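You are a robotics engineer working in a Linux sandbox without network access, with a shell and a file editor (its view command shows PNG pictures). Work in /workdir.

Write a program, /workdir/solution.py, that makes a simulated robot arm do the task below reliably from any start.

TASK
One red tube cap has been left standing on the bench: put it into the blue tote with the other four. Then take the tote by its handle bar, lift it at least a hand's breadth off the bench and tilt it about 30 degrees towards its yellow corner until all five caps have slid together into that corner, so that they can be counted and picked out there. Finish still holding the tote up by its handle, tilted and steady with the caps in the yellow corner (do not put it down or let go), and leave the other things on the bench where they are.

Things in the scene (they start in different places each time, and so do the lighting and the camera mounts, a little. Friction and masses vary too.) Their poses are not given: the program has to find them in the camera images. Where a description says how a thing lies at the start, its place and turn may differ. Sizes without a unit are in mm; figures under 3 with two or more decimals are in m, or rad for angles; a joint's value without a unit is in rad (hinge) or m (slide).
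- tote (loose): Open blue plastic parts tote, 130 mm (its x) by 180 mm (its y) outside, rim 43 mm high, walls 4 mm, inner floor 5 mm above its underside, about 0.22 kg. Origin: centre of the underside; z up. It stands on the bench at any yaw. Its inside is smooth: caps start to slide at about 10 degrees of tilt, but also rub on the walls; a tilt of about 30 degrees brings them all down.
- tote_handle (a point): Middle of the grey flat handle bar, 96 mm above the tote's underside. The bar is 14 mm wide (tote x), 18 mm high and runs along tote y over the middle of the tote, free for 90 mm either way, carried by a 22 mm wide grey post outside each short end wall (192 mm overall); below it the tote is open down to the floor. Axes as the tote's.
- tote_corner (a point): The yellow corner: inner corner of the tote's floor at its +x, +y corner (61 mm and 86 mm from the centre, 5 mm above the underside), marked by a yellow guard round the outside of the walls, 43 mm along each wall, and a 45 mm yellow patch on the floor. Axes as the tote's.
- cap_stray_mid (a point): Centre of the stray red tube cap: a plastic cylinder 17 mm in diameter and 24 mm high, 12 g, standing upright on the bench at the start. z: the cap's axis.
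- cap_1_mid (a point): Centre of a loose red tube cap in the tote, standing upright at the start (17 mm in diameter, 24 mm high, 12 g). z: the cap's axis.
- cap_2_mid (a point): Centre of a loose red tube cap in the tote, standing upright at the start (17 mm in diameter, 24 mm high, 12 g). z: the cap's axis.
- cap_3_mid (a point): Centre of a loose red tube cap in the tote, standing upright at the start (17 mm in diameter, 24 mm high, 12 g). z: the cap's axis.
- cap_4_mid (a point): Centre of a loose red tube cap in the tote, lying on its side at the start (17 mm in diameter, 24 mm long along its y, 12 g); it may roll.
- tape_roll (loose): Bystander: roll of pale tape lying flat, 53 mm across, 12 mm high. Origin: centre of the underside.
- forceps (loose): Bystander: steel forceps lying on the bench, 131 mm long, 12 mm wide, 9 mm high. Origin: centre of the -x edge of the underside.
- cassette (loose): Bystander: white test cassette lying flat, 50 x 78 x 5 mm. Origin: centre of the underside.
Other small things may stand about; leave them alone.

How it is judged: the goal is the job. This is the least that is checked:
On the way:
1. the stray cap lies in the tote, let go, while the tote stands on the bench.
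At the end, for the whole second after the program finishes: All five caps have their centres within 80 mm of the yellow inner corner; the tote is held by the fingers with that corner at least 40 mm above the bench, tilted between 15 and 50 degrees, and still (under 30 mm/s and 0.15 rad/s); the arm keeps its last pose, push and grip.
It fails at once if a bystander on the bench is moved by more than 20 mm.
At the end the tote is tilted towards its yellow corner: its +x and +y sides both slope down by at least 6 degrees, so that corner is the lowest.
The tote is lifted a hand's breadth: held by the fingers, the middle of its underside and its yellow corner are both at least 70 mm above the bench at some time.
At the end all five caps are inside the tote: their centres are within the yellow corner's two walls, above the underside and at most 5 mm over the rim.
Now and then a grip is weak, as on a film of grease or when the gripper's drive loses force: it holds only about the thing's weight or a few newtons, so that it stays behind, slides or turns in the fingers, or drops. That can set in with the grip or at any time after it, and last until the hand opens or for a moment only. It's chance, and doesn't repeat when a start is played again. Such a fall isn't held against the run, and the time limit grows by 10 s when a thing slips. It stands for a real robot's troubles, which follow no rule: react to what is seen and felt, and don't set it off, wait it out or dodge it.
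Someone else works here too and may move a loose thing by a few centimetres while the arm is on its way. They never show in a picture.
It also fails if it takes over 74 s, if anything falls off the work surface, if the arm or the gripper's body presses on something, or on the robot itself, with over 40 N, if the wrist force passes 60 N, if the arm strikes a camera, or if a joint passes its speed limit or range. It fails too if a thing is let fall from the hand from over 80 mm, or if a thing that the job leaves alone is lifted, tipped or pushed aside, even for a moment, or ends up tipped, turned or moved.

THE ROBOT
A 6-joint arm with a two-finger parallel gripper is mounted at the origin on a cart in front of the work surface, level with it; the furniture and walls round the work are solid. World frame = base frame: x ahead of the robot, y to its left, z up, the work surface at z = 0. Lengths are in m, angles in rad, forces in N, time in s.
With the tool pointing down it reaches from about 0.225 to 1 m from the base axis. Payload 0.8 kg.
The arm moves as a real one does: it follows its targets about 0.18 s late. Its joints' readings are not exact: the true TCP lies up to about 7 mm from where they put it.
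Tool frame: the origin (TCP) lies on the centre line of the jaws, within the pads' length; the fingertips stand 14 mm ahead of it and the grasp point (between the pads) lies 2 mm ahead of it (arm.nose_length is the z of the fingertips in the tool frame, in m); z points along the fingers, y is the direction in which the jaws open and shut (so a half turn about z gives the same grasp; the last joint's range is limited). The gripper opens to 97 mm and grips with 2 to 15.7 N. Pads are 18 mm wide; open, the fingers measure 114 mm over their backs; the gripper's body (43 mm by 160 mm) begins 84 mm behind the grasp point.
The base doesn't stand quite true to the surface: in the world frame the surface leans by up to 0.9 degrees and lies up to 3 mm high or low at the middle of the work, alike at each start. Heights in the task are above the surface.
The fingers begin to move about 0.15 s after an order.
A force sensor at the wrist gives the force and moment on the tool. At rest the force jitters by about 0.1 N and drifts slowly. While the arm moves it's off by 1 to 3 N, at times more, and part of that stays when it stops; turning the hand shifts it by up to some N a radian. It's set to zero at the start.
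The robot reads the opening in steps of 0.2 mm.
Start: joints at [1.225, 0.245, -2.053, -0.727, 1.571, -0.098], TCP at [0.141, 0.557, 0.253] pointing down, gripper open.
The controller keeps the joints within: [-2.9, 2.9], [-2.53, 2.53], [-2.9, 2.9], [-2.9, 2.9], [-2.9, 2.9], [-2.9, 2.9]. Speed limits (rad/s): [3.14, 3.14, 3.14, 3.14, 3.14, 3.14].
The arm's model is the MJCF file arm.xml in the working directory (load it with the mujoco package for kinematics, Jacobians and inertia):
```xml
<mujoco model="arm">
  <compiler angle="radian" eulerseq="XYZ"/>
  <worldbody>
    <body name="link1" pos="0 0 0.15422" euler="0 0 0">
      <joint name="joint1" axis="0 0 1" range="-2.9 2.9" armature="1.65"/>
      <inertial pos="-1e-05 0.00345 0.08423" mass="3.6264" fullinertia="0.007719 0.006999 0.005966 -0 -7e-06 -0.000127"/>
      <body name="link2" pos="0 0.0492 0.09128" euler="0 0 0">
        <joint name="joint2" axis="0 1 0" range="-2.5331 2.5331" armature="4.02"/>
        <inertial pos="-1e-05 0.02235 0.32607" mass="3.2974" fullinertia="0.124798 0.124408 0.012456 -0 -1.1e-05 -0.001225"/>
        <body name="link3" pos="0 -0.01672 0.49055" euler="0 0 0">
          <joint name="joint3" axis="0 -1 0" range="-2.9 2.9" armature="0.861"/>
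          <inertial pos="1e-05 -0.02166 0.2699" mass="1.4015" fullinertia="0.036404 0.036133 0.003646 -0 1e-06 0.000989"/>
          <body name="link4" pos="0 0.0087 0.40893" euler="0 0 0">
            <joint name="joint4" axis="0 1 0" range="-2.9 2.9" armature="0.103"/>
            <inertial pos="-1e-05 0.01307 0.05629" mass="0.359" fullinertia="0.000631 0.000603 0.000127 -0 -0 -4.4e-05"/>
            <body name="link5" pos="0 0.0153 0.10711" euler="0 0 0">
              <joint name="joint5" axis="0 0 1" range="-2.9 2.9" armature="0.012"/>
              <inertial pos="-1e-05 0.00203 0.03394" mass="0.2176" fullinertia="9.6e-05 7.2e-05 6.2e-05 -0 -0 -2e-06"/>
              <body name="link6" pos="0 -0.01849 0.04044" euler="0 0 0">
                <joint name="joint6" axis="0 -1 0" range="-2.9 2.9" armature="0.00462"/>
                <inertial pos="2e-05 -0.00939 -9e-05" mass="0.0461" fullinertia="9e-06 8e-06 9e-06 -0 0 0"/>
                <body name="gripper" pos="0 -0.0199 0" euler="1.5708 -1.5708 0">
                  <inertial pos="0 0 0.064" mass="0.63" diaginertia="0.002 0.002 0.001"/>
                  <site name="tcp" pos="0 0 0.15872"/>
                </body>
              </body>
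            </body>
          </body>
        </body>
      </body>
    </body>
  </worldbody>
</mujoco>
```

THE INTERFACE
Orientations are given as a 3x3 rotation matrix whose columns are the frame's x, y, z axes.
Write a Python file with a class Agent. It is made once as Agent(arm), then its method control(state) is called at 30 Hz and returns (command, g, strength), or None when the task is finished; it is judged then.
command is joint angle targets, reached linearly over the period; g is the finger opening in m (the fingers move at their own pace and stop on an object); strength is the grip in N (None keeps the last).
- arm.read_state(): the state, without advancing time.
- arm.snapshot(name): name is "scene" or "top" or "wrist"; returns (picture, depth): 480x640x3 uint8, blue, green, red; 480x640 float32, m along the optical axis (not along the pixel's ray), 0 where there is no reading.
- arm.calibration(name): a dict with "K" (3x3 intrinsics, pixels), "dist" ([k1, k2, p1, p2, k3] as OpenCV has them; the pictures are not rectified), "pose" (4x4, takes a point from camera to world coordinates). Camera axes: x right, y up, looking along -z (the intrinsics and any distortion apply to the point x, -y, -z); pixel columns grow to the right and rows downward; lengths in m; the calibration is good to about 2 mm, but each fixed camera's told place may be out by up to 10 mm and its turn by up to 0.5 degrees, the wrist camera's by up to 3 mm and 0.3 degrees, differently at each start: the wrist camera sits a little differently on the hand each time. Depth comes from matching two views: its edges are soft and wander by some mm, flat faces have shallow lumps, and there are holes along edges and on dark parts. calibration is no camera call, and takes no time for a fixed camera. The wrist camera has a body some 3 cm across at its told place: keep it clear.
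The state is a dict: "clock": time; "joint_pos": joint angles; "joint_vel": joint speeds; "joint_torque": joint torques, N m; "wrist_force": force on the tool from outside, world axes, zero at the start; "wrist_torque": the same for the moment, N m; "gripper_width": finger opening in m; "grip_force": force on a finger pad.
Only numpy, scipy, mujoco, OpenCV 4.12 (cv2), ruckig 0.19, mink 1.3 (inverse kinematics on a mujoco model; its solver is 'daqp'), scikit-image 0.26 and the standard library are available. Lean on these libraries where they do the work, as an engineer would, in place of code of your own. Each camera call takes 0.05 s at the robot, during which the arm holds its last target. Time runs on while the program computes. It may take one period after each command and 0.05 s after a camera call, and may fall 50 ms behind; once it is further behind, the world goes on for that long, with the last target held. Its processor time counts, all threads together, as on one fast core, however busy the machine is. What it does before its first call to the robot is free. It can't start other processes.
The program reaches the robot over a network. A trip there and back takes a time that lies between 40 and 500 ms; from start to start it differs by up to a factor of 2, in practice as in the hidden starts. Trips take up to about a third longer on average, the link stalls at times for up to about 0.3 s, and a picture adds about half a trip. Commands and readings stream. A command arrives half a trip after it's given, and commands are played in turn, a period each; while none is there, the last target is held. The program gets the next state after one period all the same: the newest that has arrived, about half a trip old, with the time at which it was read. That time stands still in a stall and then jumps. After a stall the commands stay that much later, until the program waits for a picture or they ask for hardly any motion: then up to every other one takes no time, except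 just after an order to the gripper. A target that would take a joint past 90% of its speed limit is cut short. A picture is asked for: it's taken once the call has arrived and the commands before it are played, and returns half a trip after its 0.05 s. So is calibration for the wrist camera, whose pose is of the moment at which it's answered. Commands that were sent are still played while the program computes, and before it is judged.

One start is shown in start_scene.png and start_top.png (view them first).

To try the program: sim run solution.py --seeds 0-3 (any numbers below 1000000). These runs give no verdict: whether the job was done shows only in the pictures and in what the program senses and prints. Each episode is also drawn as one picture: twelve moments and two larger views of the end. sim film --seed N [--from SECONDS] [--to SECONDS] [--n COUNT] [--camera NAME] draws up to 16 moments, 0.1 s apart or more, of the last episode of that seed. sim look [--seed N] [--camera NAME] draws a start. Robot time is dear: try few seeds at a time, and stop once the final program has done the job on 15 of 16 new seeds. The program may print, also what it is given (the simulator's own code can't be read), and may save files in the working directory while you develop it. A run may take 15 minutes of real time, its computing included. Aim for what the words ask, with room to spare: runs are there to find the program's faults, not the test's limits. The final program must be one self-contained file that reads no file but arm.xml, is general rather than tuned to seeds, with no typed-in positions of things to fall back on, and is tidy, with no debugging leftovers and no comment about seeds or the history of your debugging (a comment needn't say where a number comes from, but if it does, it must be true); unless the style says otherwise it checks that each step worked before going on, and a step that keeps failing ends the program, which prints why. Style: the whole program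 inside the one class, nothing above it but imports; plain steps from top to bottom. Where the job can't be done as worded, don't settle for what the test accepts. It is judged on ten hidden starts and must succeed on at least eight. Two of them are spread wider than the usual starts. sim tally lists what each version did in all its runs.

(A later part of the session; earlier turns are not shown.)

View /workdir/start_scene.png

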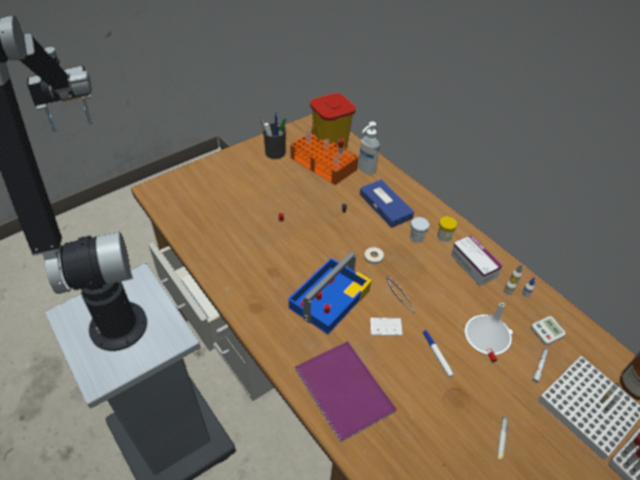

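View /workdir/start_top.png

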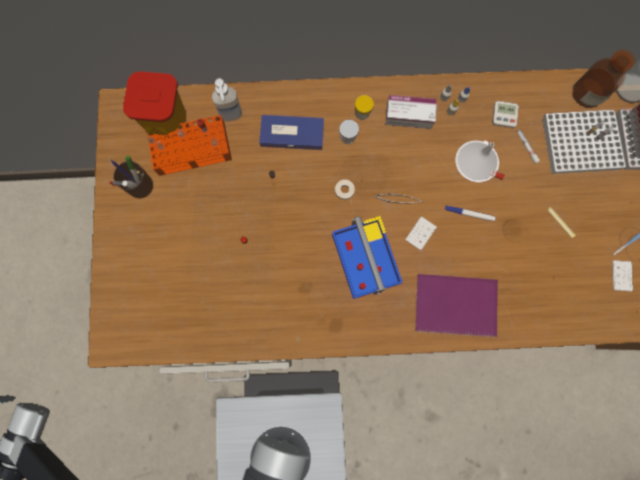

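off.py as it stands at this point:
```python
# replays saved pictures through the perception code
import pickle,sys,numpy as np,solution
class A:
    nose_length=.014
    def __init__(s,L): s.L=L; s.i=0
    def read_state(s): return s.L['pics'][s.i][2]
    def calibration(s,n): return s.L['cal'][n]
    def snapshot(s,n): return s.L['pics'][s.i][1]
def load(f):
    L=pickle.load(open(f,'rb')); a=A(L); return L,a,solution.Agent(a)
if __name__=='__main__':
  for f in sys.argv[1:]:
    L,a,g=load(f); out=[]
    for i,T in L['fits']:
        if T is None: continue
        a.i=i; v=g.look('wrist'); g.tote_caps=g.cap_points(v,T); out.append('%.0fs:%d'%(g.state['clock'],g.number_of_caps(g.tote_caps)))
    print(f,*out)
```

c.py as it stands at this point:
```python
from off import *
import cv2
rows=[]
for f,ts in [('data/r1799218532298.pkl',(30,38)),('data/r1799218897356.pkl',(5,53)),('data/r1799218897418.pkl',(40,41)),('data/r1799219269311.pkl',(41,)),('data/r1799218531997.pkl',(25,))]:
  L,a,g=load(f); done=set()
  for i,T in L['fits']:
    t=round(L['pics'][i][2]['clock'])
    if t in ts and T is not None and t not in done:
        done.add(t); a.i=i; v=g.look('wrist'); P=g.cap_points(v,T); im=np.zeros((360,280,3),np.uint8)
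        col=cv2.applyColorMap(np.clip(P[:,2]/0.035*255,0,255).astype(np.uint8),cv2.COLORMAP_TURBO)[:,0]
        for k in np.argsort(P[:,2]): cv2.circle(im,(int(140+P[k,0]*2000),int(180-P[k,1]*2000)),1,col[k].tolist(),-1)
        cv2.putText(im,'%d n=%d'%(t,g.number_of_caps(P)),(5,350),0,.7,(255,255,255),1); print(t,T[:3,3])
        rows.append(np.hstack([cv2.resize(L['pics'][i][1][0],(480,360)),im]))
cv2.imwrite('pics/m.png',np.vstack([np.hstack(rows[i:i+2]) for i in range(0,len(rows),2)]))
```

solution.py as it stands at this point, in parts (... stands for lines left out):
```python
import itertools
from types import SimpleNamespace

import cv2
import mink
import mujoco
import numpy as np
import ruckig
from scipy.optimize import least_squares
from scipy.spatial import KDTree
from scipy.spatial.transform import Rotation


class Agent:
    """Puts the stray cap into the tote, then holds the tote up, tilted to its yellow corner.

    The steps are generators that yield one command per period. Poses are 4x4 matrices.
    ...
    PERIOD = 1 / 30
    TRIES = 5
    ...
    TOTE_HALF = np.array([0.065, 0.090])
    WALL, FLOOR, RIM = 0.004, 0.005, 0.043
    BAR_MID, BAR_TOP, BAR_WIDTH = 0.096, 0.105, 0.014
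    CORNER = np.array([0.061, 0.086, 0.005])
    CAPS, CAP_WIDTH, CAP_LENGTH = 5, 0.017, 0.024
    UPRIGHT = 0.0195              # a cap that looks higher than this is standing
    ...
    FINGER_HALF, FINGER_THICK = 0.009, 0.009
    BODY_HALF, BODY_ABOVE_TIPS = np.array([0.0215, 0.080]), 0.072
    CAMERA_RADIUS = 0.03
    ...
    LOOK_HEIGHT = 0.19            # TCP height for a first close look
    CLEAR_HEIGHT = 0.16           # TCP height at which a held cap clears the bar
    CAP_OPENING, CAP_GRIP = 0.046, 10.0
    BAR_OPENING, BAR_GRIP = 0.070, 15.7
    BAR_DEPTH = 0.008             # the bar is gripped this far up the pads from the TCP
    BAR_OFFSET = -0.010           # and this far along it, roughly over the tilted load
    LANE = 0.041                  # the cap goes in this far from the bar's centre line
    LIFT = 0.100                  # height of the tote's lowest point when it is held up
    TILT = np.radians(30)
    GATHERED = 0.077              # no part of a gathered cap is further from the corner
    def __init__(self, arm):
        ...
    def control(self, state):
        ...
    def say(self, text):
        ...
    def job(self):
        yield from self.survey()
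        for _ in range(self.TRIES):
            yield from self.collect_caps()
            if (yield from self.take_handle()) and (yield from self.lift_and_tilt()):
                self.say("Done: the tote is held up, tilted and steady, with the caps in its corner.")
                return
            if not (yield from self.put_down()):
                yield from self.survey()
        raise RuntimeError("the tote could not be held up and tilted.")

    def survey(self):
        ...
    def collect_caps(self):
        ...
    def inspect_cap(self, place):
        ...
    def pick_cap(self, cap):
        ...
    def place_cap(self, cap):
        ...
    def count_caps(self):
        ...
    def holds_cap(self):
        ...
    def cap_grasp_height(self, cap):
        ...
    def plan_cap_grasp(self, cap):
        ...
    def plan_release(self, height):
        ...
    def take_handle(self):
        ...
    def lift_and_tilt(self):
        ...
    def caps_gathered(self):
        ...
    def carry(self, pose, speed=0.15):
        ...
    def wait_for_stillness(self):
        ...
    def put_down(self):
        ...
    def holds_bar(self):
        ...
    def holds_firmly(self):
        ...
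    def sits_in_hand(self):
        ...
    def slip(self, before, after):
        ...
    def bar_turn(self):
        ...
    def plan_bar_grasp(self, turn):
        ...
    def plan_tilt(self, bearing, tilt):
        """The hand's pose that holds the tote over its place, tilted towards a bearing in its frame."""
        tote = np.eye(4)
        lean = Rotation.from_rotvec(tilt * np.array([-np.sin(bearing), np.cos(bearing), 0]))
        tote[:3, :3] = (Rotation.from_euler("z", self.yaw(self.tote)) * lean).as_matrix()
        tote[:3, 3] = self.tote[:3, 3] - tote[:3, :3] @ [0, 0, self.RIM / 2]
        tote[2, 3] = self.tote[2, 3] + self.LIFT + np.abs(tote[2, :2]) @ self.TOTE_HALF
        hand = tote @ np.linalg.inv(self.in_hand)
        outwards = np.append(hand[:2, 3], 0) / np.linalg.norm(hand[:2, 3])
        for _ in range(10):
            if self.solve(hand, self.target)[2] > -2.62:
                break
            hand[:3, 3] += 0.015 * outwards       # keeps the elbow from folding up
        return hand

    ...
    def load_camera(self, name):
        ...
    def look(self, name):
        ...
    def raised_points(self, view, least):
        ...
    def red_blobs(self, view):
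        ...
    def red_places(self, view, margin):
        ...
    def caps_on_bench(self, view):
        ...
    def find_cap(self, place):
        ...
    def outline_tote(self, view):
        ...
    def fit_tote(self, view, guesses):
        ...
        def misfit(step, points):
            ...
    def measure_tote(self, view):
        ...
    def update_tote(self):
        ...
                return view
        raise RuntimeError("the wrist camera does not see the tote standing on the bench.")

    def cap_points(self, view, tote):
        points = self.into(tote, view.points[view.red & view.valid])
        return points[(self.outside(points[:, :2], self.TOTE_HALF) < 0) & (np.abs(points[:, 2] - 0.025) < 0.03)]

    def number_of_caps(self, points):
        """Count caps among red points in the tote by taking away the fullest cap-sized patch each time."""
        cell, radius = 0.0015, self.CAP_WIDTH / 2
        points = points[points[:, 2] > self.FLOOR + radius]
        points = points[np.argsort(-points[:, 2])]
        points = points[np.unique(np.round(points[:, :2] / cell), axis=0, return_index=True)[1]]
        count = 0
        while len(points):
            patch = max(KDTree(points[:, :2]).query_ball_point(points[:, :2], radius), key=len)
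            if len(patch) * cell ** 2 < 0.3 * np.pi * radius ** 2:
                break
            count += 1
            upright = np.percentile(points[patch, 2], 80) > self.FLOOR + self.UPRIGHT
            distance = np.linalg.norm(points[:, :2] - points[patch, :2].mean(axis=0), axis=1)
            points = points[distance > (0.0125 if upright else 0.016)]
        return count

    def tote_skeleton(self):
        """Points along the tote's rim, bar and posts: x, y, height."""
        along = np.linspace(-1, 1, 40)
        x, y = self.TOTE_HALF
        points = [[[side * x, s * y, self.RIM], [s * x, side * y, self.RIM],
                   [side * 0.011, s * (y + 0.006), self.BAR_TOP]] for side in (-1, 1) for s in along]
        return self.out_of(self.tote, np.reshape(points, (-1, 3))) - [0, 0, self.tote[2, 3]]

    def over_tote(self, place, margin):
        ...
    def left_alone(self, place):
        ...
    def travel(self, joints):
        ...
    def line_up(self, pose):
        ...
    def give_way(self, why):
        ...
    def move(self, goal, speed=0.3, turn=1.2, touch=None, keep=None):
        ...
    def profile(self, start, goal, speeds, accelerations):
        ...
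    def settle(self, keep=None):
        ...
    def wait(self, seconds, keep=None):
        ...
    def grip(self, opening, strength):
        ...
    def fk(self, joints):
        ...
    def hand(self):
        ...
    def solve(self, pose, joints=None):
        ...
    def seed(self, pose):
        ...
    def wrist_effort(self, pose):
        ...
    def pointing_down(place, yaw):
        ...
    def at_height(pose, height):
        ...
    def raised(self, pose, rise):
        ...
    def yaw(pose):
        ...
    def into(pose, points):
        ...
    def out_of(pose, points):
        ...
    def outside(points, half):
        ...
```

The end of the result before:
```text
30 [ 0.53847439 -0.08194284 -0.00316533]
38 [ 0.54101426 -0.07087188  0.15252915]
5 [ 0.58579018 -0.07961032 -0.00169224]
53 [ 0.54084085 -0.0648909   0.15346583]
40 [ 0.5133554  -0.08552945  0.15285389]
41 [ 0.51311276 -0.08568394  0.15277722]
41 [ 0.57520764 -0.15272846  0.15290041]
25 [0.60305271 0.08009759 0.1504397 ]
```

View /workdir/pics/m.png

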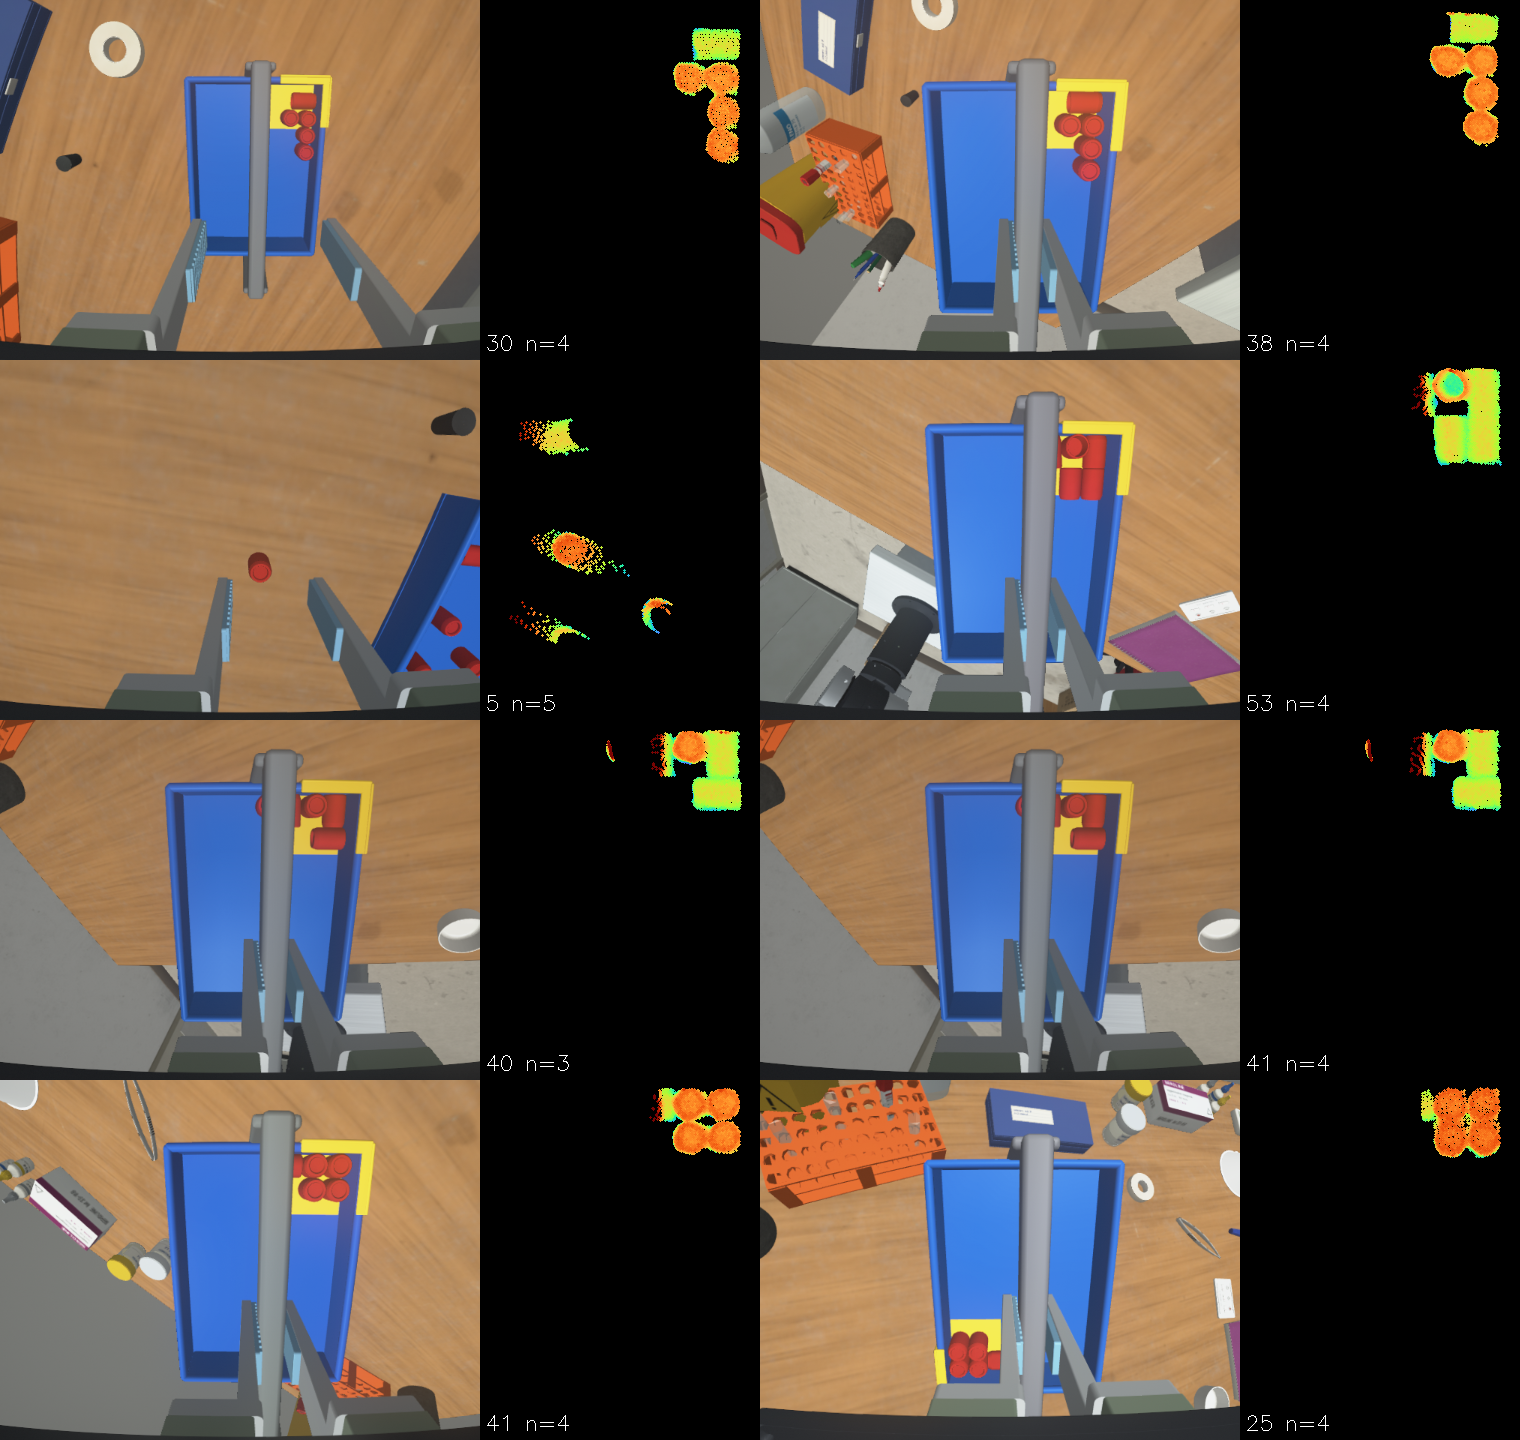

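```bash
cd /workdir; cat > edit.py <<'E'
s=open('solution.py').read()
a=s.index("    def number_of_caps("); b=s.index("    def tote_skeleton")
s=s[:a]+'''    def number_of_caps(self, points):
        """Count the caps among red points in the tote by the floor area that each cluster covers."""
        cell = 0.001
        points = points[(points[:, 2] > self.FLOOR + self.CAP_WIDTH / 2) & (points[:, 2] < self.RIM - 0.008)]
        heights = np.zeros(np.round(2 * self.TOTE_HALF / cell).astype(int) + 1, np.float32)
        np.maximum.at(heights, tuple(((points[:, :2] + self.TOTE_HALF) / cell).astype(int).T), points[:, 2])
        for operation in (cv2.MORPH_CLOSE, cv2.MORPH_OPEN):
            heights = cv2.morphologyEx(heights, operation, np.ones((3, 3), np.uint8))
        footprint = np.where(heights > self.FLOOR + self.UPRIGHT,
                             np.pi / 4 * self.CAP_WIDTH ** 2, self.CAP_WIDTH * self.CAP_LENGTH)
        clusters = cv2.connectedComponents((heights > 0).astype(np.uint8))[1]
        shares = np.bincount(clusters.ravel(), (cell ** 2 / footprint).ravel())[1:]
        self.shares = shares
        return int(np.floor(shares + 0.6).sum())

'''+s[b:]
s=s.replace("from scipy.spatial import KDTree\n","")
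open('solution.py','w').write(s)
E
python edit.py; cat > c.py <<'E'
from off import *
import glob
np.set_printoptions(precision=2,suppress=True)
for f in sorted(glob.glob('data/r*')):
  L,a,g=load(f); out=[]; st=[s[0]['clock'] for s in L['states']]
  for i,T in L['fits']:
    if T is None: continue
    a.i=i; v=g.look('wrist'); w=g.state['gripper_width']; z=v.hand[2,3]
    if (w>.06 and z>.15 and g.state['clock']>12) or i==len(L['pics'])-1:
        n=g.number_of_caps(g.cap_points(v,T)); print(f[-8:],'%.0f'%g.state['clock'],'END' if w<.02 else '   ',n,g.shares[g.shares>.03])
E
python c.py
```

```text
5652.pkl 28     5 [0.94 0.85 0.99 0.98 0.91]
5652.pkl 37 END 5 [4.94]
1997.pkl 16     5 [0.87 0.57 0.86 0.89 0.85]
1997.pkl 25 END 5 [4.64]
2151.pkl 16     5 [0.9  0.98 0.92 0.99 0.85]
2151.pkl 24 END 5 [4.8]
2298.pkl 17     5 [0.93 0.83 1.01 0.83 0.94]
2298.pkl 30     5 [4.58]
2298.pkl 39 END 5 [4.82]
2410.pkl 16     5 [0.94 0.74 0.74 0.99 0.93]
2410.pkl 25 END 5 [4.51]
1514.pkl 17     5 [0.87 0.84 0.89 0.93 0.96]
1514.pkl 27 END 5 [5.22]
1560.pkl 18     5 [0.8  0.93 0.96 0.87 0.93]
1560.pkl 26     5 [0.8  1.   0.94 0.81 0.87]
1560.pkl 35 END 4 [4.27]
1589.pkl 18     5 [0.99 0.88 0.94 0.56 0.96]
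1589.pkl 26 END 4 [4.33]
3522.pkl 16     5 [0.89 0.92 0.96 0.99 0.97]
3522.pkl 25 END 5 [5.06]
3624.pkl 17     5 [0.89 0.91 0.78 0.88 0.77]
3624.pkl 26 END 4 [4.2]
6286.pkl 17     5 [0.87 1.01 0.89 0.6  0.93]
6286.pkl 26 END 4 [4.21]
2847.pkl 20     5 [0.98 0.99 0.88 0.88 0.84]
2847.pkl 28     5 [1.   0.91 0.85 0.81 0.86]
2847.pkl 37 END 4 [4.32]
7356.pkl 17     5 [0.85 1.04 0.89 0.73 0.9 ]
7356.pkl 31     3 [2.38 0.23 0.84]
7356.pkl 32     4 [1.4  0.8  0.86]
7356.pkl 34     4 [2.25 0.43 0.78]
7356.pkl 41     4 [0.8  0.86 0.56 0.15 0.82]
7356.pkl 42     4 [1.54 0.8  0.84]
7356.pkl 43     4 [2.33 0.5  0.96]
7356.pkl 53 END 4 [3.66]
7418.pkl 17     5 [0.85 0.89 0.77 0.81 0.8 ]
7418.pkl 32     4 [0.81 0.85 0.35 0.43 0.78]
7418.pkl 41 END 3 [3.06]
6232.pkl 31     5 [0.85 0.78 0.84 0.88 0.84]
6232.pkl 40 END 5 [4.94]
9311.pkl 19     5 [0.85 0.84 0.8  0.73 0.84]
9311.pkl 32     5 [0.91 3.52]
9311.pkl 41 END 4 [4.26]
7067.pkl 16     5 [0.94 0.68 0.82 0.96 1.  ]
7067.pkl 32 END 5 [4.47]
```

```bash
cd /workdir; cat > edit.py <<'E'
s=open('solution.py').read()
def rep(a,b):
    global s
    assert s.count(a)==1,a
    s=s.replace(a,b)
rep('''        footprint = np.where(heights > self.FLOOR + self.UPRIGHT,
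                             np.pi / 4 * self.CAP_WIDTH ** 2, self.CAP_WIDTH * self.CAP_LENGTH)
''','''        # The camera sees about 92% of a standing cap's footprint and 80% of a lying one's.
        footprint = np.where(heights > self.FLOOR + self.UPRIGHT,
                             0.92 * np.pi / 4 * self.CAP_WIDTH ** 2, 0.8 * self.CAP_WIDTH * self.CAP_LENGTH)
''')
rep('''        yield from self.survey()
        for _ in range(self.TRIES):
            yield from self.collect_caps()
''','''        yield from self.survey()
        yield from self.collect_caps()
        for _ in range(self.TRIES):
''')
rep('''            if not (yield from self.put_down()):
                yield from self.survey()
''','''            if not (yield from self.put_down()):
                # The fall may have moved the tote and spilt caps.
                yield from self.survey()
                yield from self.collect_caps()
''')
open('solution.py','w').write(s)
E
python edit.py; python c.py | grep -E "END|7356|7418|2298"; sed -i '/self.shares = shares/d' solution.py; python - <<'E'
from off import *
L,a,g=load('data/r1799218897356.pkl'); P=np.empty((0,3))
for i,T in L['fits']:
    if 31<L['pics'][i][2]['clock']<34: a.i=i; v=g.look('wrist'); P=np.vstack([P,g.cap_points(v,T)]); print(g.number_of_caps(P))
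E
cat solution.py
```

```text
5652.pkl 37 END 6 [5.58]
1997.pkl 25 END 5 [5.12]
2151.pkl 24 END 6 [5.43]
2298.pkl 17     5 [1.03 1.04 1.12 0.94 1.06]
2298.pkl 30     5 [5.19]
2298.pkl 39 END 6 [5.43]
2410.pkl 25 END 5 [5.]
1514.pkl 27 END 6 [5.84]
1560.pkl 35 END 5 [4.74]
1589.pkl 26 END 5 [4.81]
3522.pkl 25 END 6 [5.72]
3624.pkl 26 END 5 [4.66]
6286.pkl 26 END 5 [4.66]
2847.pkl 37 END 5 [4.78]
7356.pkl 17     5 [1.06 1.15 0.97 0.82 1.  ]
7356.pkl 31     4 [2.98 0.29 1.05]
7356.pkl 32     4 [1.75 1.   1.08]
7356.pkl 34     5 [2.82 0.53 0.95]
7356.pkl 41     4 [1.   1.08 0.7  0.19 1.03]
7356.pkl 42     4 [1.91 1.   1.05]
7356.pkl 43     5 [2.91 0.62 1.16]
7356.pkl 53 END 5 [4.58]
7418.pkl 17     5 [0.95 1.   0.96 0.9  0.88]
7418.pkl 32     5 [0.89 1.06 0.44 0.47 0.97]
7418.pkl 41 END 4 [3.68]
6232.pkl 40 END 6 [5.73]
9311.pkl 41 END 5 [4.72]
7067.pkl 32 END 5 [5.18]
4
5
5
import itertools
from types import SimpleNamespace

import cv2
import mink
import mujoco
import numpy as np
import ruckig
from scipy.optimize import least_squares
from scipy.spatial.transform import Rotation


class Agent:
    """Puts the stray cap into the tote, then holds the tote up, tilted to its yellow corner.

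    The steps are generators that yield one command per period. Poses are 4x4 matrices.
    """

    PERIOD = 1 / 30
    TRIES = 5

    # The things, in m; the tote's parts are in the tote's frame.
    TOTE_HALF = np.array([0.065, 0.090])
    WALL, FLOOR, RIM = 0.004, 0.005, 0.043
    BAR_MID, BAR_TOP, BAR_WIDTH = 0.096, 0.105, 0.014
    CORNER = np.array([0.061, 0.086, 0.005])
    CAPS, CAP_WIDTH, CAP_LENGTH = 5, 0.017, 0.024
    UPRIGHT = 0.0195              # a cap that looks higher than this is standing

    # The hand: half sizes across the tool's x and y, and where the wide part begins.
    FINGER_HALF, FINGER_THICK = 0.009, 0.009
    BODY_HALF, BODY_ABOVE_TIPS = np.array([0.0215, 0.080]), 0.072
    CAMERA_RADIUS = 0.03

    # How the job is done.
    LOOK_HEIGHT = 0.19            # TCP height for a first close look
    CLEAR_HEIGHT = 0.16           # TCP height at which a held cap clears the bar
    CAP_OPENING, CAP_GRIP = 0.046, 10.0
    BAR_OPENING, BAR_GRIP = 0.070, 15.7
    BAR_DEPTH = 0.008             # the bar is gripped this far up the pads from the TCP
    BAR_OFFSET = -0.010           # and this far along it, roughly over the tilted load
    LANE = 0.041                  # the cap goes in this far from the bar's centre line
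    LIFT = 0.100                  # height of the tote's lowest point when it is held up
    TILT = np.radians(30)
    GATHERED = 0.077              # no part of a gathered cap is further from the corner

    def __init__(self, arm):
        self.arm = arm
        self.model = mujoco.MjModel.from_xml_path("arm.xml")
        self.kinematics = mink.Configuration(self.model)
        self.reach_task = mink.FrameTask("tcp", "site", 1.0, 0.3, lm_damping=1e-3)
        self.limits = [mink.ConfigurationLimit(self.model)]

        self.state = arm.read_state()
        self.home = np.array(self.state["joint_pos"])
        self.target = self.home.copy()
        self.opening, self.strength = self.BAR_OPENING, self.CAP_GRIP
        self.cameras = {name: self.load_camera(name) for name in ("top", "scene", "wrist")}
        self.mount = np.linalg.inv(self.fk(self.home)) @ self.cameras["wrist"].pose

        self.tote = None          # latest pose of the tote on the bench
        self.tote_caps = None     # points on the caps in it, in its frame
        self.obstacles = None     # points on whatever stands on the bench: x, y, height
        self.strays = []          # places of red things on the bench that may be caps
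        self.others = []          # places of red things that are to be left alone
        self.stray_found = False
        self.in_hand = None       # the tote's pose in the hand, as last seen
        self.as_gripped = None    # the same, when the fingers closed
        self.steps = self.job()

    def control(self, state):
        self.state = state
        try:
            next(self.steps)
        except StopIteration:
            return None
        except RuntimeError as reason:
            self.say(f"Stopped: {reason}")
            return None
        return self.target, self.opening, self.strength

    def say(self, text):
        print(f"[{self.state['clock']:5.1f} s] {text}")

    # ------------------------------------------------------------------ the job

    def job(self):
        yield from self.survey()
        yield from self.collect_caps()
        for _ in range(self.TRIES):
            if (yield from self.take_handle()) and (yield from self.lift_and_tilt()):
                self.say("Done: the tote is held up, tilted and steady, with the caps in its corner.")
                return
            if not (yield from self.put_down()):
                # The fall may have moved the tote and spilt caps.
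                yield from self.survey()
                yield from self.collect_caps()
        raise RuntimeError("the tote could not be held up and tilted.")

    def survey(self):
        """Find the tote and the red things on the bench, with the arm out of the cameras' way."""
        yield from self.travel(self.home)
        for _ in range(self.TRIES):
            top = self.look("top")
            self.tote = self.outline_tote(top)
            if self.tote is not None:
                break
        else:
            raise RuntimeError("no tote is seen standing on the bench.")
        self.tote_caps = self.cap_points(top, self.tote)
        self.obstacles = self.raised_points(top, 0.015)
        self.strays = self.red_places(top, 0.0) or self.red_places(self.look("scene"), 0.02)

    def collect_caps(self):
        """Bring caps from the bench into the tote until all five are counted there."""
        for _ in range(2 * self.TRIES):
            if not self.strays:
                count = yield from self.count_caps()
                self.say(f"{count} caps are seen in the tote.")
                if count >= self.CAPS:
                    return
                if not self.strays:
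                    yield from self.survey()
                continue
            cap = yield from self.inspect_cap(self.strays.pop(0))
            if cap is None:
                continue
            if not self.stray_found:
                # There is one stray cap at the start, so any other red thing is to be left alone.
                self.others += [place for place in self.strays if np.linalg.norm(place - cap.place) > 0.04]
                self.strays, self.stray_found = [], True
            if not (yield from self.pick_cap(cap)):
                self.strays.insert(0, cap.place)
            elif not (yield from self.place_cap(cap)):
                yield from self.survey()
        raise RuntimeError("not all five caps could be brought into the tote.")

    # ------------------------------------------------------------------ the cap

    def inspect_cap(self, place):
        """Look at a red thing from above; return it if it is a cap that belongs in the tote."""
        rough = SimpleNamespace(place=place, bench=0.0, upright=True, surroundings=self.obstacles)
        hover = self.plan_cap_grasp(rough)[0]
        self.opening = self.CAP_OPENING
        yield from self.travel(self.solve(self.at_height(hover, self.LOOK_HEIGHT)))
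        cap = self.find_cap(place)
        if cap is None:
            self.say("No cap is seen here.")
        elif not (cap.upright or self.stray_found):
            self.say("This red thing is not the standing cap; it is left alone.")
            self.others.append(cap.place)
            return None
        return cap

    def pick_cap(self, cap):
        """Line up just over the cap until it is seen where it was expected, then take it."""
        for _ in range(self.TRIES):
            grasp, self.opening, clearance = self.plan_cap_grasp(cap)
            if clearance < -0.002:
                raise RuntimeError("there is no room for the fingers round the cap.")
            yield from self.line_up(self.raised(grasp, 0.045))
            seen = self.find_cap(cap.place)
            if seen is None:
                return (yield from self.give_way("The cap is no longer there."))
            shift = (seen.place - cap.place)[:2]
            vars(cap).update(vars(seen))
            if np.linalg.norm(shift) < 0.007:
                break
            self.say("The cap has moved; lining up again.")
        else:
            raise RuntimeError("the cap does not keep still.")

        grasp[:2, 3] += shift
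        grasp[2, 3] = cap.bench + self.cap_grasp_height(cap)
        yield from self.move(self.raised(grasp, 0.03))
        if not (yield from self.move(grasp, speed=0.05, touch=7.0)):
            return (yield from self.give_way("The fingers met something on the way down to the cap."))
        yield from self.settle()
        yield from self.grip(0.0, self.CAP_GRIP)
        yield from self.move(self.raised(grasp, 0.03), speed=0.15, keep=self.holds_cap)
        yield from self.move(self.at_height(grasp, self.CLEAR_HEIGHT), keep=self.holds_cap)
        if not self.holds_cap():
            return (yield from self.give_way("The cap is not in the fingers."))
        return True

    def place_cap(self, cap):
        """Line up over a free spot of the tote's floor, lower the cap onto it and let go."""
        height = self.FLOOR + self.cap_grasp_height(cap) + 0.002
        release = self.plan_release(height)
        for _ in range(self.TRIES):
            yield from self.travel(self.solve(self.at_height(release, self.CLEAR_HEIGHT)))
            if not self.holds_cap():
                return (yield from self.give_way("The cap was lost on the way to the tote."))
            self.update_tote()
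            release = self.plan_release(height)
            if np.linalg.norm(release[:2, 3] - self.hand()[:2, 3]) > 0.02:
                continue
            yield from self.line_up(self.at_height(release, self.CLEAR_HEIGHT - 0.015))
            if (yield from self.move(self.raised(release, 0.012), speed=0.09, touch=8.0)):
                yield from self.move(release, speed=0.04, touch=6.0)
            if self.fk(self.target)[2, 3] < release[2, 3] + 0.025:
                break
            self.say("The hand met something on the way into the tote.")
        else:
            raise RuntimeError("the cap could not be lowered into the tote.")

        yield from self.settle()
        yield from self.grip(max(self.state["gripper_width"], self.CAP_WIDTH) + 0.012, self.CAP_GRIP)
        yield from self.move(self.at_height(release, self.CLEAR_HEIGHT), speed=0.25)
        return True

    def count_caps(self):
        """Count the caps in the tote from above, and from both sides if the bar may hide one."""
        self.opening = self.BAR_OPENING
        points = np.empty((0, 3))
        for side in (0.0, 0.06, -0.06):
            hover = self.at_height(self.plan_bar_grasp(self.bar_turn()), self.CLEAR_HEIGHT)
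            hover[:3, 3] += side * hover[:3, 1]
            yield from self.travel(self.solve(hover))
            view = self.update_tote()
            points = np.vstack([points, self.tote_caps])
            count = self.number_of_caps(points)
            if count >= self.CAPS:
                break
            self.strays = [cap.place for cap in self.caps_on_bench(view)]
            if self.strays:
                break
        return count

    def holds_cap(self):
        return self.CAP_WIDTH - 0.006 < self.state["gripper_width"] < self.CAP_LENGTH + 0.007

    def cap_grasp_height(self, cap):
        """Height of the TCP above what the cap rests on."""
        return self.arm.nose_length + (0.007 if cap.upright else 0.004)

    def plan_cap_grasp(self, cap):
        """The grasp that clears the cap's neighbours best: its pose, opening and clearance."""
        points = np.vstack([cap.surroundings, self.tote_skeleton()])
        distance = np.linalg.norm(points[:, :2] - cap.place[:2], axis=1)
        points = points[(distance < 0.13) & ((distance > 0.018) | (points[:, 2] > self.CAP_LENGTH + 0.012))]
        height = self.cap_grasp_height(cap)
        high = points[:, 2] > height - self.arm.nose_length + self.BODY_ABOVE_TIPS - 0.01
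        tall = points[:, 2] > height - self.mount[2, 3] - self.CAMERA_RADIUS
        yaws = np.radians(np.arange(0, 360, 10)) if cap.upright else cap.axis + np.pi / 2 * np.arange(4)
        options = []
        for yaw, opening in itertools.product(yaws, (self.CAP_OPENING, 0.032)):
            grasp = self.pointing_down([*cap.place[:2], cap.bench + height], yaw)
            wrist = self.seed(grasp)[5]
            if abs(wrist) > 2.6:
                continue
            fingers = [self.FINGER_HALF, opening / 2 + self.FINGER_THICK]
            half = np.where(high[:, None], self.BODY_HALF, fingers)
            local = self.into(grasp, points)[:, :2]
            to_camera = np.linalg.norm(local[tall] - self.mount[:2, 3], axis=1) - self.CAMERA_RADIUS
            clearance = np.append(self.outside(local, half), to_camera).min(initial=0.03)
            lengthwise = not cap.upright and abs(np.sin(yaw - cap.axis)) > 0.5
            score = clearance + opening / 2 - 0.003 * abs(wrist - self.target[5]) - 0.01 * lengthwise
            options.append((score - 0.05 * (clearance < 0.003), grasp, opening, clearance))
        return max(options, key=lambda option: option[0])[1:]

    def plan_release(self, height):
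        """A pose beside the bar, jaws along it, clear of the other caps and near the hand."""
        options = []
        here = self.into(self.tote, self.hand()[:3, 3])
        for x, y in itertools.product((self.LANE, -self.LANE), np.arange(-0.05, 0.051, 0.005)):
            half = [self.FINGER_HALF, self.CAP_LENGTH / 2 + 0.006 + self.FINGER_THICK]
            gaps = self.outside(self.tote_caps[:, :2] - [x, y], half)
            clearance = np.sort(np.append(gaps, [0.012] * 4))[3]
            detour = np.linalg.norm([x, y] - here[:2])
            options.append((clearance + 0.02 * x - 0.03 * detour, [x, y, height]))
        spot = self.out_of(self.tote, max(options)[1])
        poses = [self.pointing_down(spot, self.yaw(self.tote) + turn) for turn in (0, np.pi)]
        return min(poses, key=self.wrist_effort)

    # ------------------------------------------------------------------ the tote

    def take_handle(self):
        """Put the open fingers round the bar, see that it is between them, and close."""
        turn = self.bar_turn()
        grasp = self.plan_bar_grasp(turn)
        for _ in range(self.TRIES):
            yield from self.line_up(self.raised(grasp, 0.045))
            self.update_tote()
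            grasp = self.plan_bar_grasp(turn)
            if np.linalg.norm(grasp[:2, 3] - self.hand()[:2, 3]) > 0.01:
                self.say("The tote has moved; lining up again.")
                continue
            if not (yield from self.move(grasp, speed=0.07, touch=8.0)):
                self.say("The fingers met something on the way down to the bar.")
< truncated lines 322-504 >
...       top = np.percentile(view.height[window][measured], 80)
            upright = top > self.UPRIGHT
            bench = view.plane @ [*np.median(view.points[window][measured], axis=0)[:2], 1]
            # The middle of a cap's outline lies on the line of sight through its centre.
            level = bench + (self.CAP_LENGTH if upright else self.CAP_WIDTH) / 2
            rays = view.rays[window][blob]
            outline = view.eye + rays * (level - view.eye[2]) / rays[:, 2:]
            sizes, axes = np.linalg.eigh(np.cov(outline[:, :2].T))
            sizes = 4 * np.sqrt(np.abs(sizes))
            place = outline.mean(axis=0)
            if -0.01 < top < 0.04 and sizes[1] < 0.05 and 0.25 < np.linalg.norm(place[:2]) < 0.95:
                things.append(SimpleNamespace(place=place, bench=bench, top=top, upright=upright, sizes=sizes,
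                                              axis=np.arctan2(axes[1, 1], axes[0, 1])))
        return things

    def red_places(self, view, margin):
        """Where caps may be on the bench, the smallest outline first, as a standing cap's is."""
        return [thing.place for thing in sorted(self.red_blobs(view), key=lambda thing: thing.sizes[1])
                if not self.over_tote(thing.place, margin) and not self.left_alone(thing.place)]

    def caps_on_bench(self, view):
        """The red things outside the tote that have a cap's size in a wrist picture."""
        return [thing for thing in self.red_blobs(view)
                if 0.011 < thing.top < 0.030 and 0.012 < thing.sizes[0] < 0.026 and thing.sizes[1] < 0.038
                and not self.over_tote(thing.place, 0.0) and not self.left_alone(thing.place)]

    def find_cap(self, place):
        """The cap on the bench nearest to a place, from the wrist camera."""
        view = self.look("wrist")
        self.measure_tote(view)
        caps = [cap for cap in self.caps_on_bench(view) if np.linalg.norm(cap.place - place) < 0.15]
        if not caps:
            return None
        cap = min(caps, key=lambda thing: np.linalg.norm(thing.place - place))
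        cap.surroundings = self.raised_points(view, 0.004)
        return cap

    def outline_tote(self, view):
        """Pose of the tote from its blue and yellow outline, if all of it is seen on the bench."""
        low = view.valid & (view.height > -0.015) & (view.height < self.RIM + 0.015)
        blue, yellow = view.blue & low, view.yellow & low
        if not blue.any():
            return None
        # Join the halves on either side of the bar.
        pixel = np.linalg.norm(view.rays[240, 321] - view.rays[240, 320]) * view.eye[2]
        size = int(0.04 / pixel) | 1
        joined = cv2.morphologyEx((blue | yellow).astype(np.uint8), cv2.MORPH_CLOSE, np.ones((size, size), np.uint8))
        labels = cv2.connectedComponents(joined)[1]
        part = labels == np.bincount(labels[blue]).argmax()
        if (part & yellow).sum() < 20:
            return None
        centre, sides, angle = cv2.minAreaRect(view.points[part & (blue | yellow)][:, :2].astype(np.float32))
        if np.abs(np.sort(sides) - 2 * self.TOTE_HALF).max() > 0.035:
            return None
        yaw = np.radians(angle) + (np.pi / 2 if sides[0] > sides[1] else 0)
        mark = view.points[part & yellow][:, :2].mean(axis=0) - centre
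        if mark @ [-np.sin(yaw), np.cos(yaw)] < 0:
            yaw += np.pi
        tote = np.eye(4)
        tote[:3, :3] = Rotation.from_euler("z", yaw).as_matrix()
        tote[:3, 3] = [*centre, view.plane @ [*centre, 1]]
        return tote

    def fit_tote(self, view, guesses):
        """Fit the tote's floor and walls to the blue and yellow points; None if they do not match."""
        def misfit(step, points):
            local = Rotation.from_rotvec(step[3:] * 10).apply(points - step[:3])
            to_wall = self.outside(local[:, :2], self.TOTE_HALF - self.WALL / 2)
            return np.minimum(np.hypot(to_wall, np.maximum(local[:, 2] - self.RIM + 0.001, 0)),
                              np.hypot(np.maximum(to_wall, 0), local[:, 2] - self.FLOOR))

        coloured = cv2.erode((view.blue | view.yellow).astype(np.uint8), np.ones((3, 3), np.uint8)) > 0
        cloud = view.points[coloured & view.valid][::3]
        fits = []
        for guess in guesses:
            local = self.into(guess, cloud)
            local = local[self.outside(local, [*self.TOTE_HALF, self.RIM]) < 0.05]
            if len(local) < 500:
                continue
            high = local[:, 2] > self.RIM / 2
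            points = np.vstack([part[::len(part) // 500 + 1] for part in (local[high], local[~high])])
            step = np.zeros(6)
            for scale, loss in ((0.005, "soft_l1"), (0.002, "cauchy")):
                step = least_squares(misfit, step, args=(points,), loss=loss, f_scale=scale,
                                     x_scale=0.01, ftol=1e-4, max_nfev=25).x
            change = np.eye(4)
            change[:3, :3] = Rotation.from_rotvec(-step[3:] * 10).as_matrix()
            change[:3, 3] = step[:3]
            fits.append((np.mean(misfit(step, points) < 0.004), guess @ change))
        match, tote = max(fits, key=lambda fit: fit[0], default=(0, None))
        return tote if match > 0.7 else None

    def measure_tote(self, view):
        """Update the tote's pose and the caps in it, if the picture shows it standing on the bench."""
        tote = self.fit_tote(view, [pose for pose in (self.tote, self.outline_tote(view)) if pose is not None])
        if tote is None or tote[2, 2] < np.cos(np.radians(15)):
            return False
        self.tote, self.tote_caps = tote, self.cap_points(view, tote)
        return True

    def update_tote(self):
        for _ in range(self.TRIES):
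            view = self.look("wrist")
            if self.measure_tote(view):
                return view
        raise RuntimeError("the wrist camera does not see the tote standing on the bench.")

    def cap_points(self, view, tote):
        points = self.into(tote, view.points[view.red & view.valid])
        return points[(self.outside(points[:, :2], self.TOTE_HALF) < 0) & (np.abs(points[:, 2] - 0.025) < 0.03)]

    def number_of_caps(self, points):
        """Count the caps among red points in the tote by the floor area that each cluster covers."""
        cell = 0.001
        points = points[(points[:, 2] > self.FLOOR + self.CAP_WIDTH / 2) & (points[:, 2] < self.RIM - 0.008)]
        heights = np.zeros(np.round(2 * self.TOTE_HALF / cell).astype(int) + 1, np.float32)
        np.maximum.at(heights, tuple(((points[:, :2] + self.TOTE_HALF) / cell).astype(int).T), points[:, 2])
        for operation in (cv2.MORPH_CLOSE, cv2.MORPH_OPEN):
            heights = cv2.morphologyEx(heights, operation, np.ones((3, 3), np.uint8))
        # The camera sees about 92% of a standing cap's footprint and 80% of a lying one's.
        footprint = np.where(heights > self.FLOOR + self.UPRIGHT,
                             0.92 * np.pi / 4 * self.CAP_WIDTH ** 2, 0.8 * self.CAP_WIDTH * self.CAP_LENGTH)
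        clusters = cv2.connectedComponents((heights > 0).astype(np.uint8))[1]
        shares = np.bincount(clusters.ravel(), (cell ** 2 / footprint).ravel())[1:]
        return int(np.floor(shares + 0.6).sum())

    def tote_skeleton(self):
        """Points along the tote's rim, bar and posts: x, y, height."""
        along = np.linspace(-1, 1, 40)
        x, y = self.TOTE_HALF
        points = [[[side * x, s * y, self.RIM], [s * x, side * y, self.RIM],
                   [side * 0.011, s * (y + 0.006), self.BAR_TOP]] for side in (-1, 1) for s in along]
        return self.out_of(self.tote, np.reshape(points, (-1, 3))) - [0, 0, self.tote[2, 3]]

    def over_tote(self, place, margin):
        return self.outside(self.into(self.tote, place)[:2], self.TOTE_HALF) < margin

    def left_alone(self, place):
        return any(np.linalg.norm((place - other)[:2]) < 0.03 for other in self.others)

    # ------------------------------------------------------------------ moving

    def travel(self, joints):
        """Go to joint angles through free space, rising first if the hand is low."""
        start = self.fk(self.target)
        if start[2, 3] < self.CLEAR_HEIGHT - 0.005:
            yield from self.move(self.at_height(start, self.CLEAR_HEIGHT))
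        speeds = np.array([1.3, 1.0, 1.2, 1.5, 1.5, 2.2])
        for self.target in self.profile(self.target, joints, speeds, 2.5 * speeds):
            yield
        yield from self.settle()

    def line_up(self, pose):
        """Go to a pose over the bench, by way of free space unless the step sideways is small."""
        start = self.fk(self.target)
        if np.linalg.norm(start[:2, 3] - pose[:2, 3]) > 0.015 or np.linalg.norm(start[:3, :3] - pose[:3, :3]) > 0.1:
            yield from self.travel(self.solve(self.at_height(pose, max(start[2, 3], self.CLEAR_HEIGHT))))
        yield from self.move(pose, speed=0.2)
        yield from self.settle()

    def give_way(self, why):
        """After a failed step, rise straight up with the hand open. Returns False, for failure."""
        self.say(why)
        self.opening = max(self.opening, 0.032)
        start = self.fk(self.target)
        yield from self.move(self.at_height(start, max(start[2, 3], self.CLEAR_HEIGHT)))
        return False

    def move(self, goal, speed=0.3, turn=1.2, touch=None, keep=None):
        """Move the TCP in a line; False if cut short by a push over `touch` N or `keep` failing."""
        start = self.fk(self.target)
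        shift = goal[:3, 3] - start[:3, 3]
        spin = Rotation.from_matrix(goal[:3, :3] @ start[:3, :3].T).as_rotvec()
        rate = 1 / max(np.linalg.norm(shift) / speed, np.linalg.norm(spin) / turn, 0.02)
        force = np.array(self.state["wrist_force"])
        path = [share[0] for share in self.profile([0.0], [1.0], [rate], [4 * rate])]
        # The arm lags, so a guarded move keeps watch a little beyond its last command.
        for share in path + [1.0] * (6 if touch else 0):
            if touch and np.linalg.norm(self.state["wrist_force"] - force) > touch:
                self.target = self.solve(self.raised(self.hand(), 0.002), self.target)
                yield from self.wait(0.3)
                return False
            if keep and not keep():
                return False
            pose = np.eye(4)
            pose[:3, :3] = Rotation.from_rotvec(share * spin).as_matrix() @ start[:3, :3]
            pose[:3, 3] = start[:3, 3] + share * shift
            self.target = self.solve(pose, self.target)
            yield
        return True

    def profile(self, start, goal, speeds, accelerations):
        """Jerk-limited samples from start to goal, one per period."""
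        request = ruckig.InputParameter(len(start))
        request.current_position, request.target_position = list(start), list(goal)
        request.max_velocity, request.max_acceleration = list(speeds), list(accelerations)
        request.max_jerk = [8 * a for a in accelerations]
        request.synchronization = ruckig.Synchronization.Phase
        path = ruckig.Trajectory(len(start))
        ruckig.Ruckig(len(start)).calculate(request, path)
        times = np.arange(self.PERIOD, path.duration + self.PERIOD, self.PERIOD)
        return [np.array(path.at_time(min(time, path.duration))[0]) for time in times]

    def settle(self, keep=None):
        """Wait for the arm to reach its target; False if `keep` fails first."""
        for _ in range(45):
            if keep and not keep():
                return False
            if (np.abs(self.state["joint_pos"] - self.target).max() < 0.003
                    and np.abs(self.state["joint_vel"]).max() < 0.015):
                break
            yield
        return True

    def wait(self, seconds, keep=None):
        for _ in range(round(seconds / self.PERIOD)):
            if keep and not keep():
                return False
            yield
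        return True

    def grip(self, opening, strength):
        """Order an opening and wait until the fingers have reached it or stopped on something."""
        self.opening, self.strength = opening, strength
        start, readings = self.state["gripper_width"], {}
        for _ in range(60):
            yield
            width = readings[self.state["clock"]] = self.state["gripper_width"]
            recent = list(readings.values())[-5:]
            if len(recent) == 5 and np.ptp(recent) < 0.0005 and (abs(width - start) > 0.003 or abs(width - opening) < 0.002):
                return

    # ------------------------------------------------------------------ geometry

    def fk(self, joints):
        self.kinematics.update(np.array(joints))
        return self.kinematics.get_transform_frame_to_world("tcp", "site").as_matrix()

    def hand(self):
        return self.fk(self.state["joint_pos"])

    def solve(self, pose, joints=None):
        """Joint angles that put the TCP at a pose."""
        self.kinematics.update(np.array(self.seed(pose) if joints is None else joints))
        self.reach_task.set_target(mink.SE3.from_matrix(pose))
        for _ in range(60):
            if np.linalg.norm(self.reach_task.compute_error(self.kinematics)) < 5e-5:
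                return self.kinematics.q.copy()
            velocity = mink.solve_ik(self.kinematics, [self.reach_task], 1.0, "daqp", 1e-6, limits=self.limits)
            self.kinematics.integrate_inplace(velocity, 1.0)
        raise RuntimeError("a pose is out of the arm's reach.")

    def seed(self, pose):
        """The start posture, swung towards a pose that points down and turned to its yaw."""
        joints = self.home.copy()
        joints[0] = np.arctan2(pose[1, 3], pose[0, 3]) - 0.1
        joints[5] = (joints[0] - self.yaw(pose) + np.pi) % (2 * np.pi) - np.pi
        return joints

    def wrist_effort(self, pose):
        wrist = self.seed(pose)[5]
        return abs(wrist - self.target[5]) + 10 * (abs(wrist) > 2.6)

    @staticmethod
    def pointing_down(place, yaw):
        pose = np.eye(4)
        pose[:3, :3] = Rotation.from_euler("xz", [np.pi, yaw]).as_matrix()
        pose[:3, 3] = place
        return pose

    @staticmethod
    def at_height(pose, height):
        pose = pose.copy()
        pose[2, 3] = height
        return pose

    def raised(self, pose, rise):
        return self.at_height(pose, pose[2, 3] + rise)

    @staticmethod
    def yaw(pose):
        return np.arctan2(pose[1, 0], pose[0, 0])

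    @staticmethod
    def into(pose, points):
        return (np.asarray(points) - pose[:3, 3]) @ pose[:3, :3]

    @staticmethod
    def out_of(pose, points):
        return np.asarray(points) @ pose[:3, :3].T + pose[:3, 3]

    @staticmethod
    def outside(points, half):
        """Signed distance of points from a box round the origin."""
        excess = np.abs(points) - half
        return np.linalg.norm(np.maximum(excess, 0), axis=-1) + np.minimum(excess.max(axis=-1), 0)
```

```bash
cd /workdir; cat > edit.py <<'E'
s=open('solution.py').read()
def rep(a,b):
    global s
    assert s.count(a)==1,a
    s=s.replace(a,b)
rep("        # The camera sees about 92% of a standing cap's footprint and 80% of a lying one's.\n","        # A lying cap curves away from the camera, so only about 85% of its footprint is seen.\n")
rep("0.92 * np.pi / 4 * self.CAP_WIDTH ** 2, 0.8 *","np.pi / 4 * self.CAP_WIDTH ** 2, 0.85 *")
rep("[0.012] * 4))[3]\n","[0.012] * 4))[3]      # ignores a few noisy points\n")
rep("        def misfit(step, points):\n","        def misfit(step, points):       # step: a shift, then a turn in units of 10 rad\n")
rep('''            recent = list(readings.values())[-5:]
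            if len(recent) == 5 and np.ptp(recent) < 0.0005 and (abs(width - start) > 0.003 or abs(width - opening) < 0.002):
''','''            recent = list(readings.values())[-5:]
            obeyed = abs(width - start) > 0.003 or abs(width - opening) < 0.002
            if obeyed and len(recent) == 5 and np.ptp(recent) < 0.0005:
''')
rep("""            if self.solve(hand, self.target)[2] > -2.62:
                break
            hand[:3, 3] += 0.015 * outwards       # keeps the elbow from folding up""","""            if self.solve(hand, self.target)[2] > -self.ELBOW_FOLD:
                break
            hand[:3, 3] += 0.015 * outwards""")
rep("    GATHERED = 0.077 ","    ELBOW_FOLD = 2.62             # the tote is held further out if the elbow would fold more\n    GATHERED = 0.077 ")
rep("    # The things, in m; the tote's","    # Lengths are in m, angles in rad, forces in N. The tote's")
rep("""        """+'''"""Where caps may be on the bench, the smallest outline first, as a standing cap's is."""''',"""        """+'''"""Where caps may be on the bench, shortest outline first: a standing cap's is short."""''')
open('solution.py','w').write(s)
E
python edit.py; python -m pyflakes solution.py 2>/dev/null; sim run solution.py --seeds 100-107
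```

```text
seed 100: ran (27.53 s, 0.05 s of it while the program computed)
  peaks (forces smoothed over 0.04 s; joint_speed as a share of its limit): {'wrist_N': 4.99, 'joint_speed': 0.69}
  printed:
    [ 17.4 s] 5 caps are seen in the tote.
    [ 26.2 s] Tilt 30 deg, sides 16 and 24 deg; 4 caps in view, reaching 50 mm from the corner.
    [ 26.2 s] Done: the tote is held up, tilted and steady, with the caps in its corner.
seed 101: ran (26.4 s, 0.07 s of it while the program computed)
  peaks (forces smoothed over 0.04 s; joint_speed as a share of its limit): {'wrist_N': 6.95, 'joint_speed': 0.69}
  printed:
    [ 15.8 s] 5 caps are seen in the tote.
    [ 25.1 s] Tilt 30 deg, sides 17 and 24 deg; 5 caps in view, reaching 50 mm from the corner.
    [ 25.1 s] Done: the tote is held up, tilted and steady, with the caps in its corner.
seed 102: ran (28.78 s, 0.06 s of it while the program computed)
  peaks (forces smoothed over 0.04 s; joint_speed as a share of its limit): {'wrist_N': 4.72, 'joint_speed': 0.69}; upsets: ['cap_stray was moved 26 mm at 1.8 s']
  printed:
    [ 18.3 s] 5 caps are seen in the tote.
    [ 27.4 s] Tilt 30 deg, sides 17 and 24 deg; 5 caps in view, reaching 51 mm from the corner.
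    [ 27.4 s] Done: the tote is held up, tilted and steady, with the caps in its corner.
seed 103: ran (31.51 s, 0.06 s of it while the program computed)
  peaks (forces smoothed over 0.04 s; joint_speed as a share of its limit): {'wrist_N': 9.4, 'joint_speed': 0.69}; upsets: ['cap_stray was moved 18 mm at 1.8 s']
  printed:
    [ 20.5 s] 5 caps are seen in the tote.
    [ 30.2 s] Tilt 30 deg, sides 17 and 24 deg; 4 caps in view, reaching 57 mm from the corner.
    [ 30.2 s] Done: the tote is held up, tilted and steady, with the caps in its corner.
seed 104: ran (27.38 s)
  peaks (forces smoothed over 0.04 s; joint_speed as a share of its limit): {'wrist_N': 3.15, 'joint_speed': 0.69}
  printed:
    [ 16.7 s] 5 caps are seen in the tote.
    [ 26.0 s] Tilt 30 deg, sides 16 and 24 deg; 4 caps in view, reaching 50 mm from the corner.
    [ 26.0 s] Done: the tote is held up, tilted and steady, with the caps in its corner.
seed 105: ran (29.6 s, 0.05 s of it while the program computed)
  peaks (forces smoothed over 0.04 s; joint_speed as a share of its limit): {'wrist_N': 3.74, 'joint_speed': 0.68}; upsets: ['cap_stray was moved 29 mm at 2.2 s']
  printed:
    [ 18.5 s] 5 caps are seen in the tote.
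    [ 28.2 s] Tilt 30 deg, sides 16 and 24 deg; 4 caps in view, reaching 47 mm from the corner.
    [ 28.2 s] Done: the tote is held up, tilted and steady, with the caps in its corner.
seed 106: ran (29.07 s, 0.05 s of it while the program computed)
  peaks (forces smoothed over 0.04 s; joint_speed as a share of its limit): {'wrist_N': 13.57, 'joint_speed': 0.68}
  printed:
    [ 17.9 s] 5 caps are seen in the tote.
    [ 27.7 s] Tilt 30 deg, sides 17 and 24 deg; 5 caps in view, reaching 52 mm from the corner.
    [ 27.7 s] Done: the tote is held up, tilted and steady, with the caps in its corner.
seed 107: ran (27.42 s, 0.06 s of it while the program computed)
  peaks (forces smoothed over 0.04 s; joint_speed as a share of its limit): {'wrist_N': 7.86, 'joint_speed': 0.68}
  printed:
    [ 16.7 s] 5 caps are seen in the tote.
    [ 26.1 s] Tilt 30 deg, sides 16 and 24 deg; 4 caps in view, reaching 45 mm from the corner.
    [ 26.1 s] Done: the tote is held up, tilted and steady, with the caps in its corner.
seed 100 drawn, picture: /workdir/pics/film_28_100.png
seed 101 drawn, picture: /workdir/pics/film_28_101.png
seed 102 drawn, picture: /workdir/pics/film_28_102.png
seed 103 drawn, picture: /workdir/pics/film_28_103.png
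seed 104 drawn, picture: /workdir/pics/film_28_104.png
seed 105 drawn, picture: /workdir/pics/film_28_105.png
seed 106 drawn, picture: /workdir/pics/film_28_106.png
seed 107 drawn, picture: /workdir/pics/film_28_107.png
8 run
```

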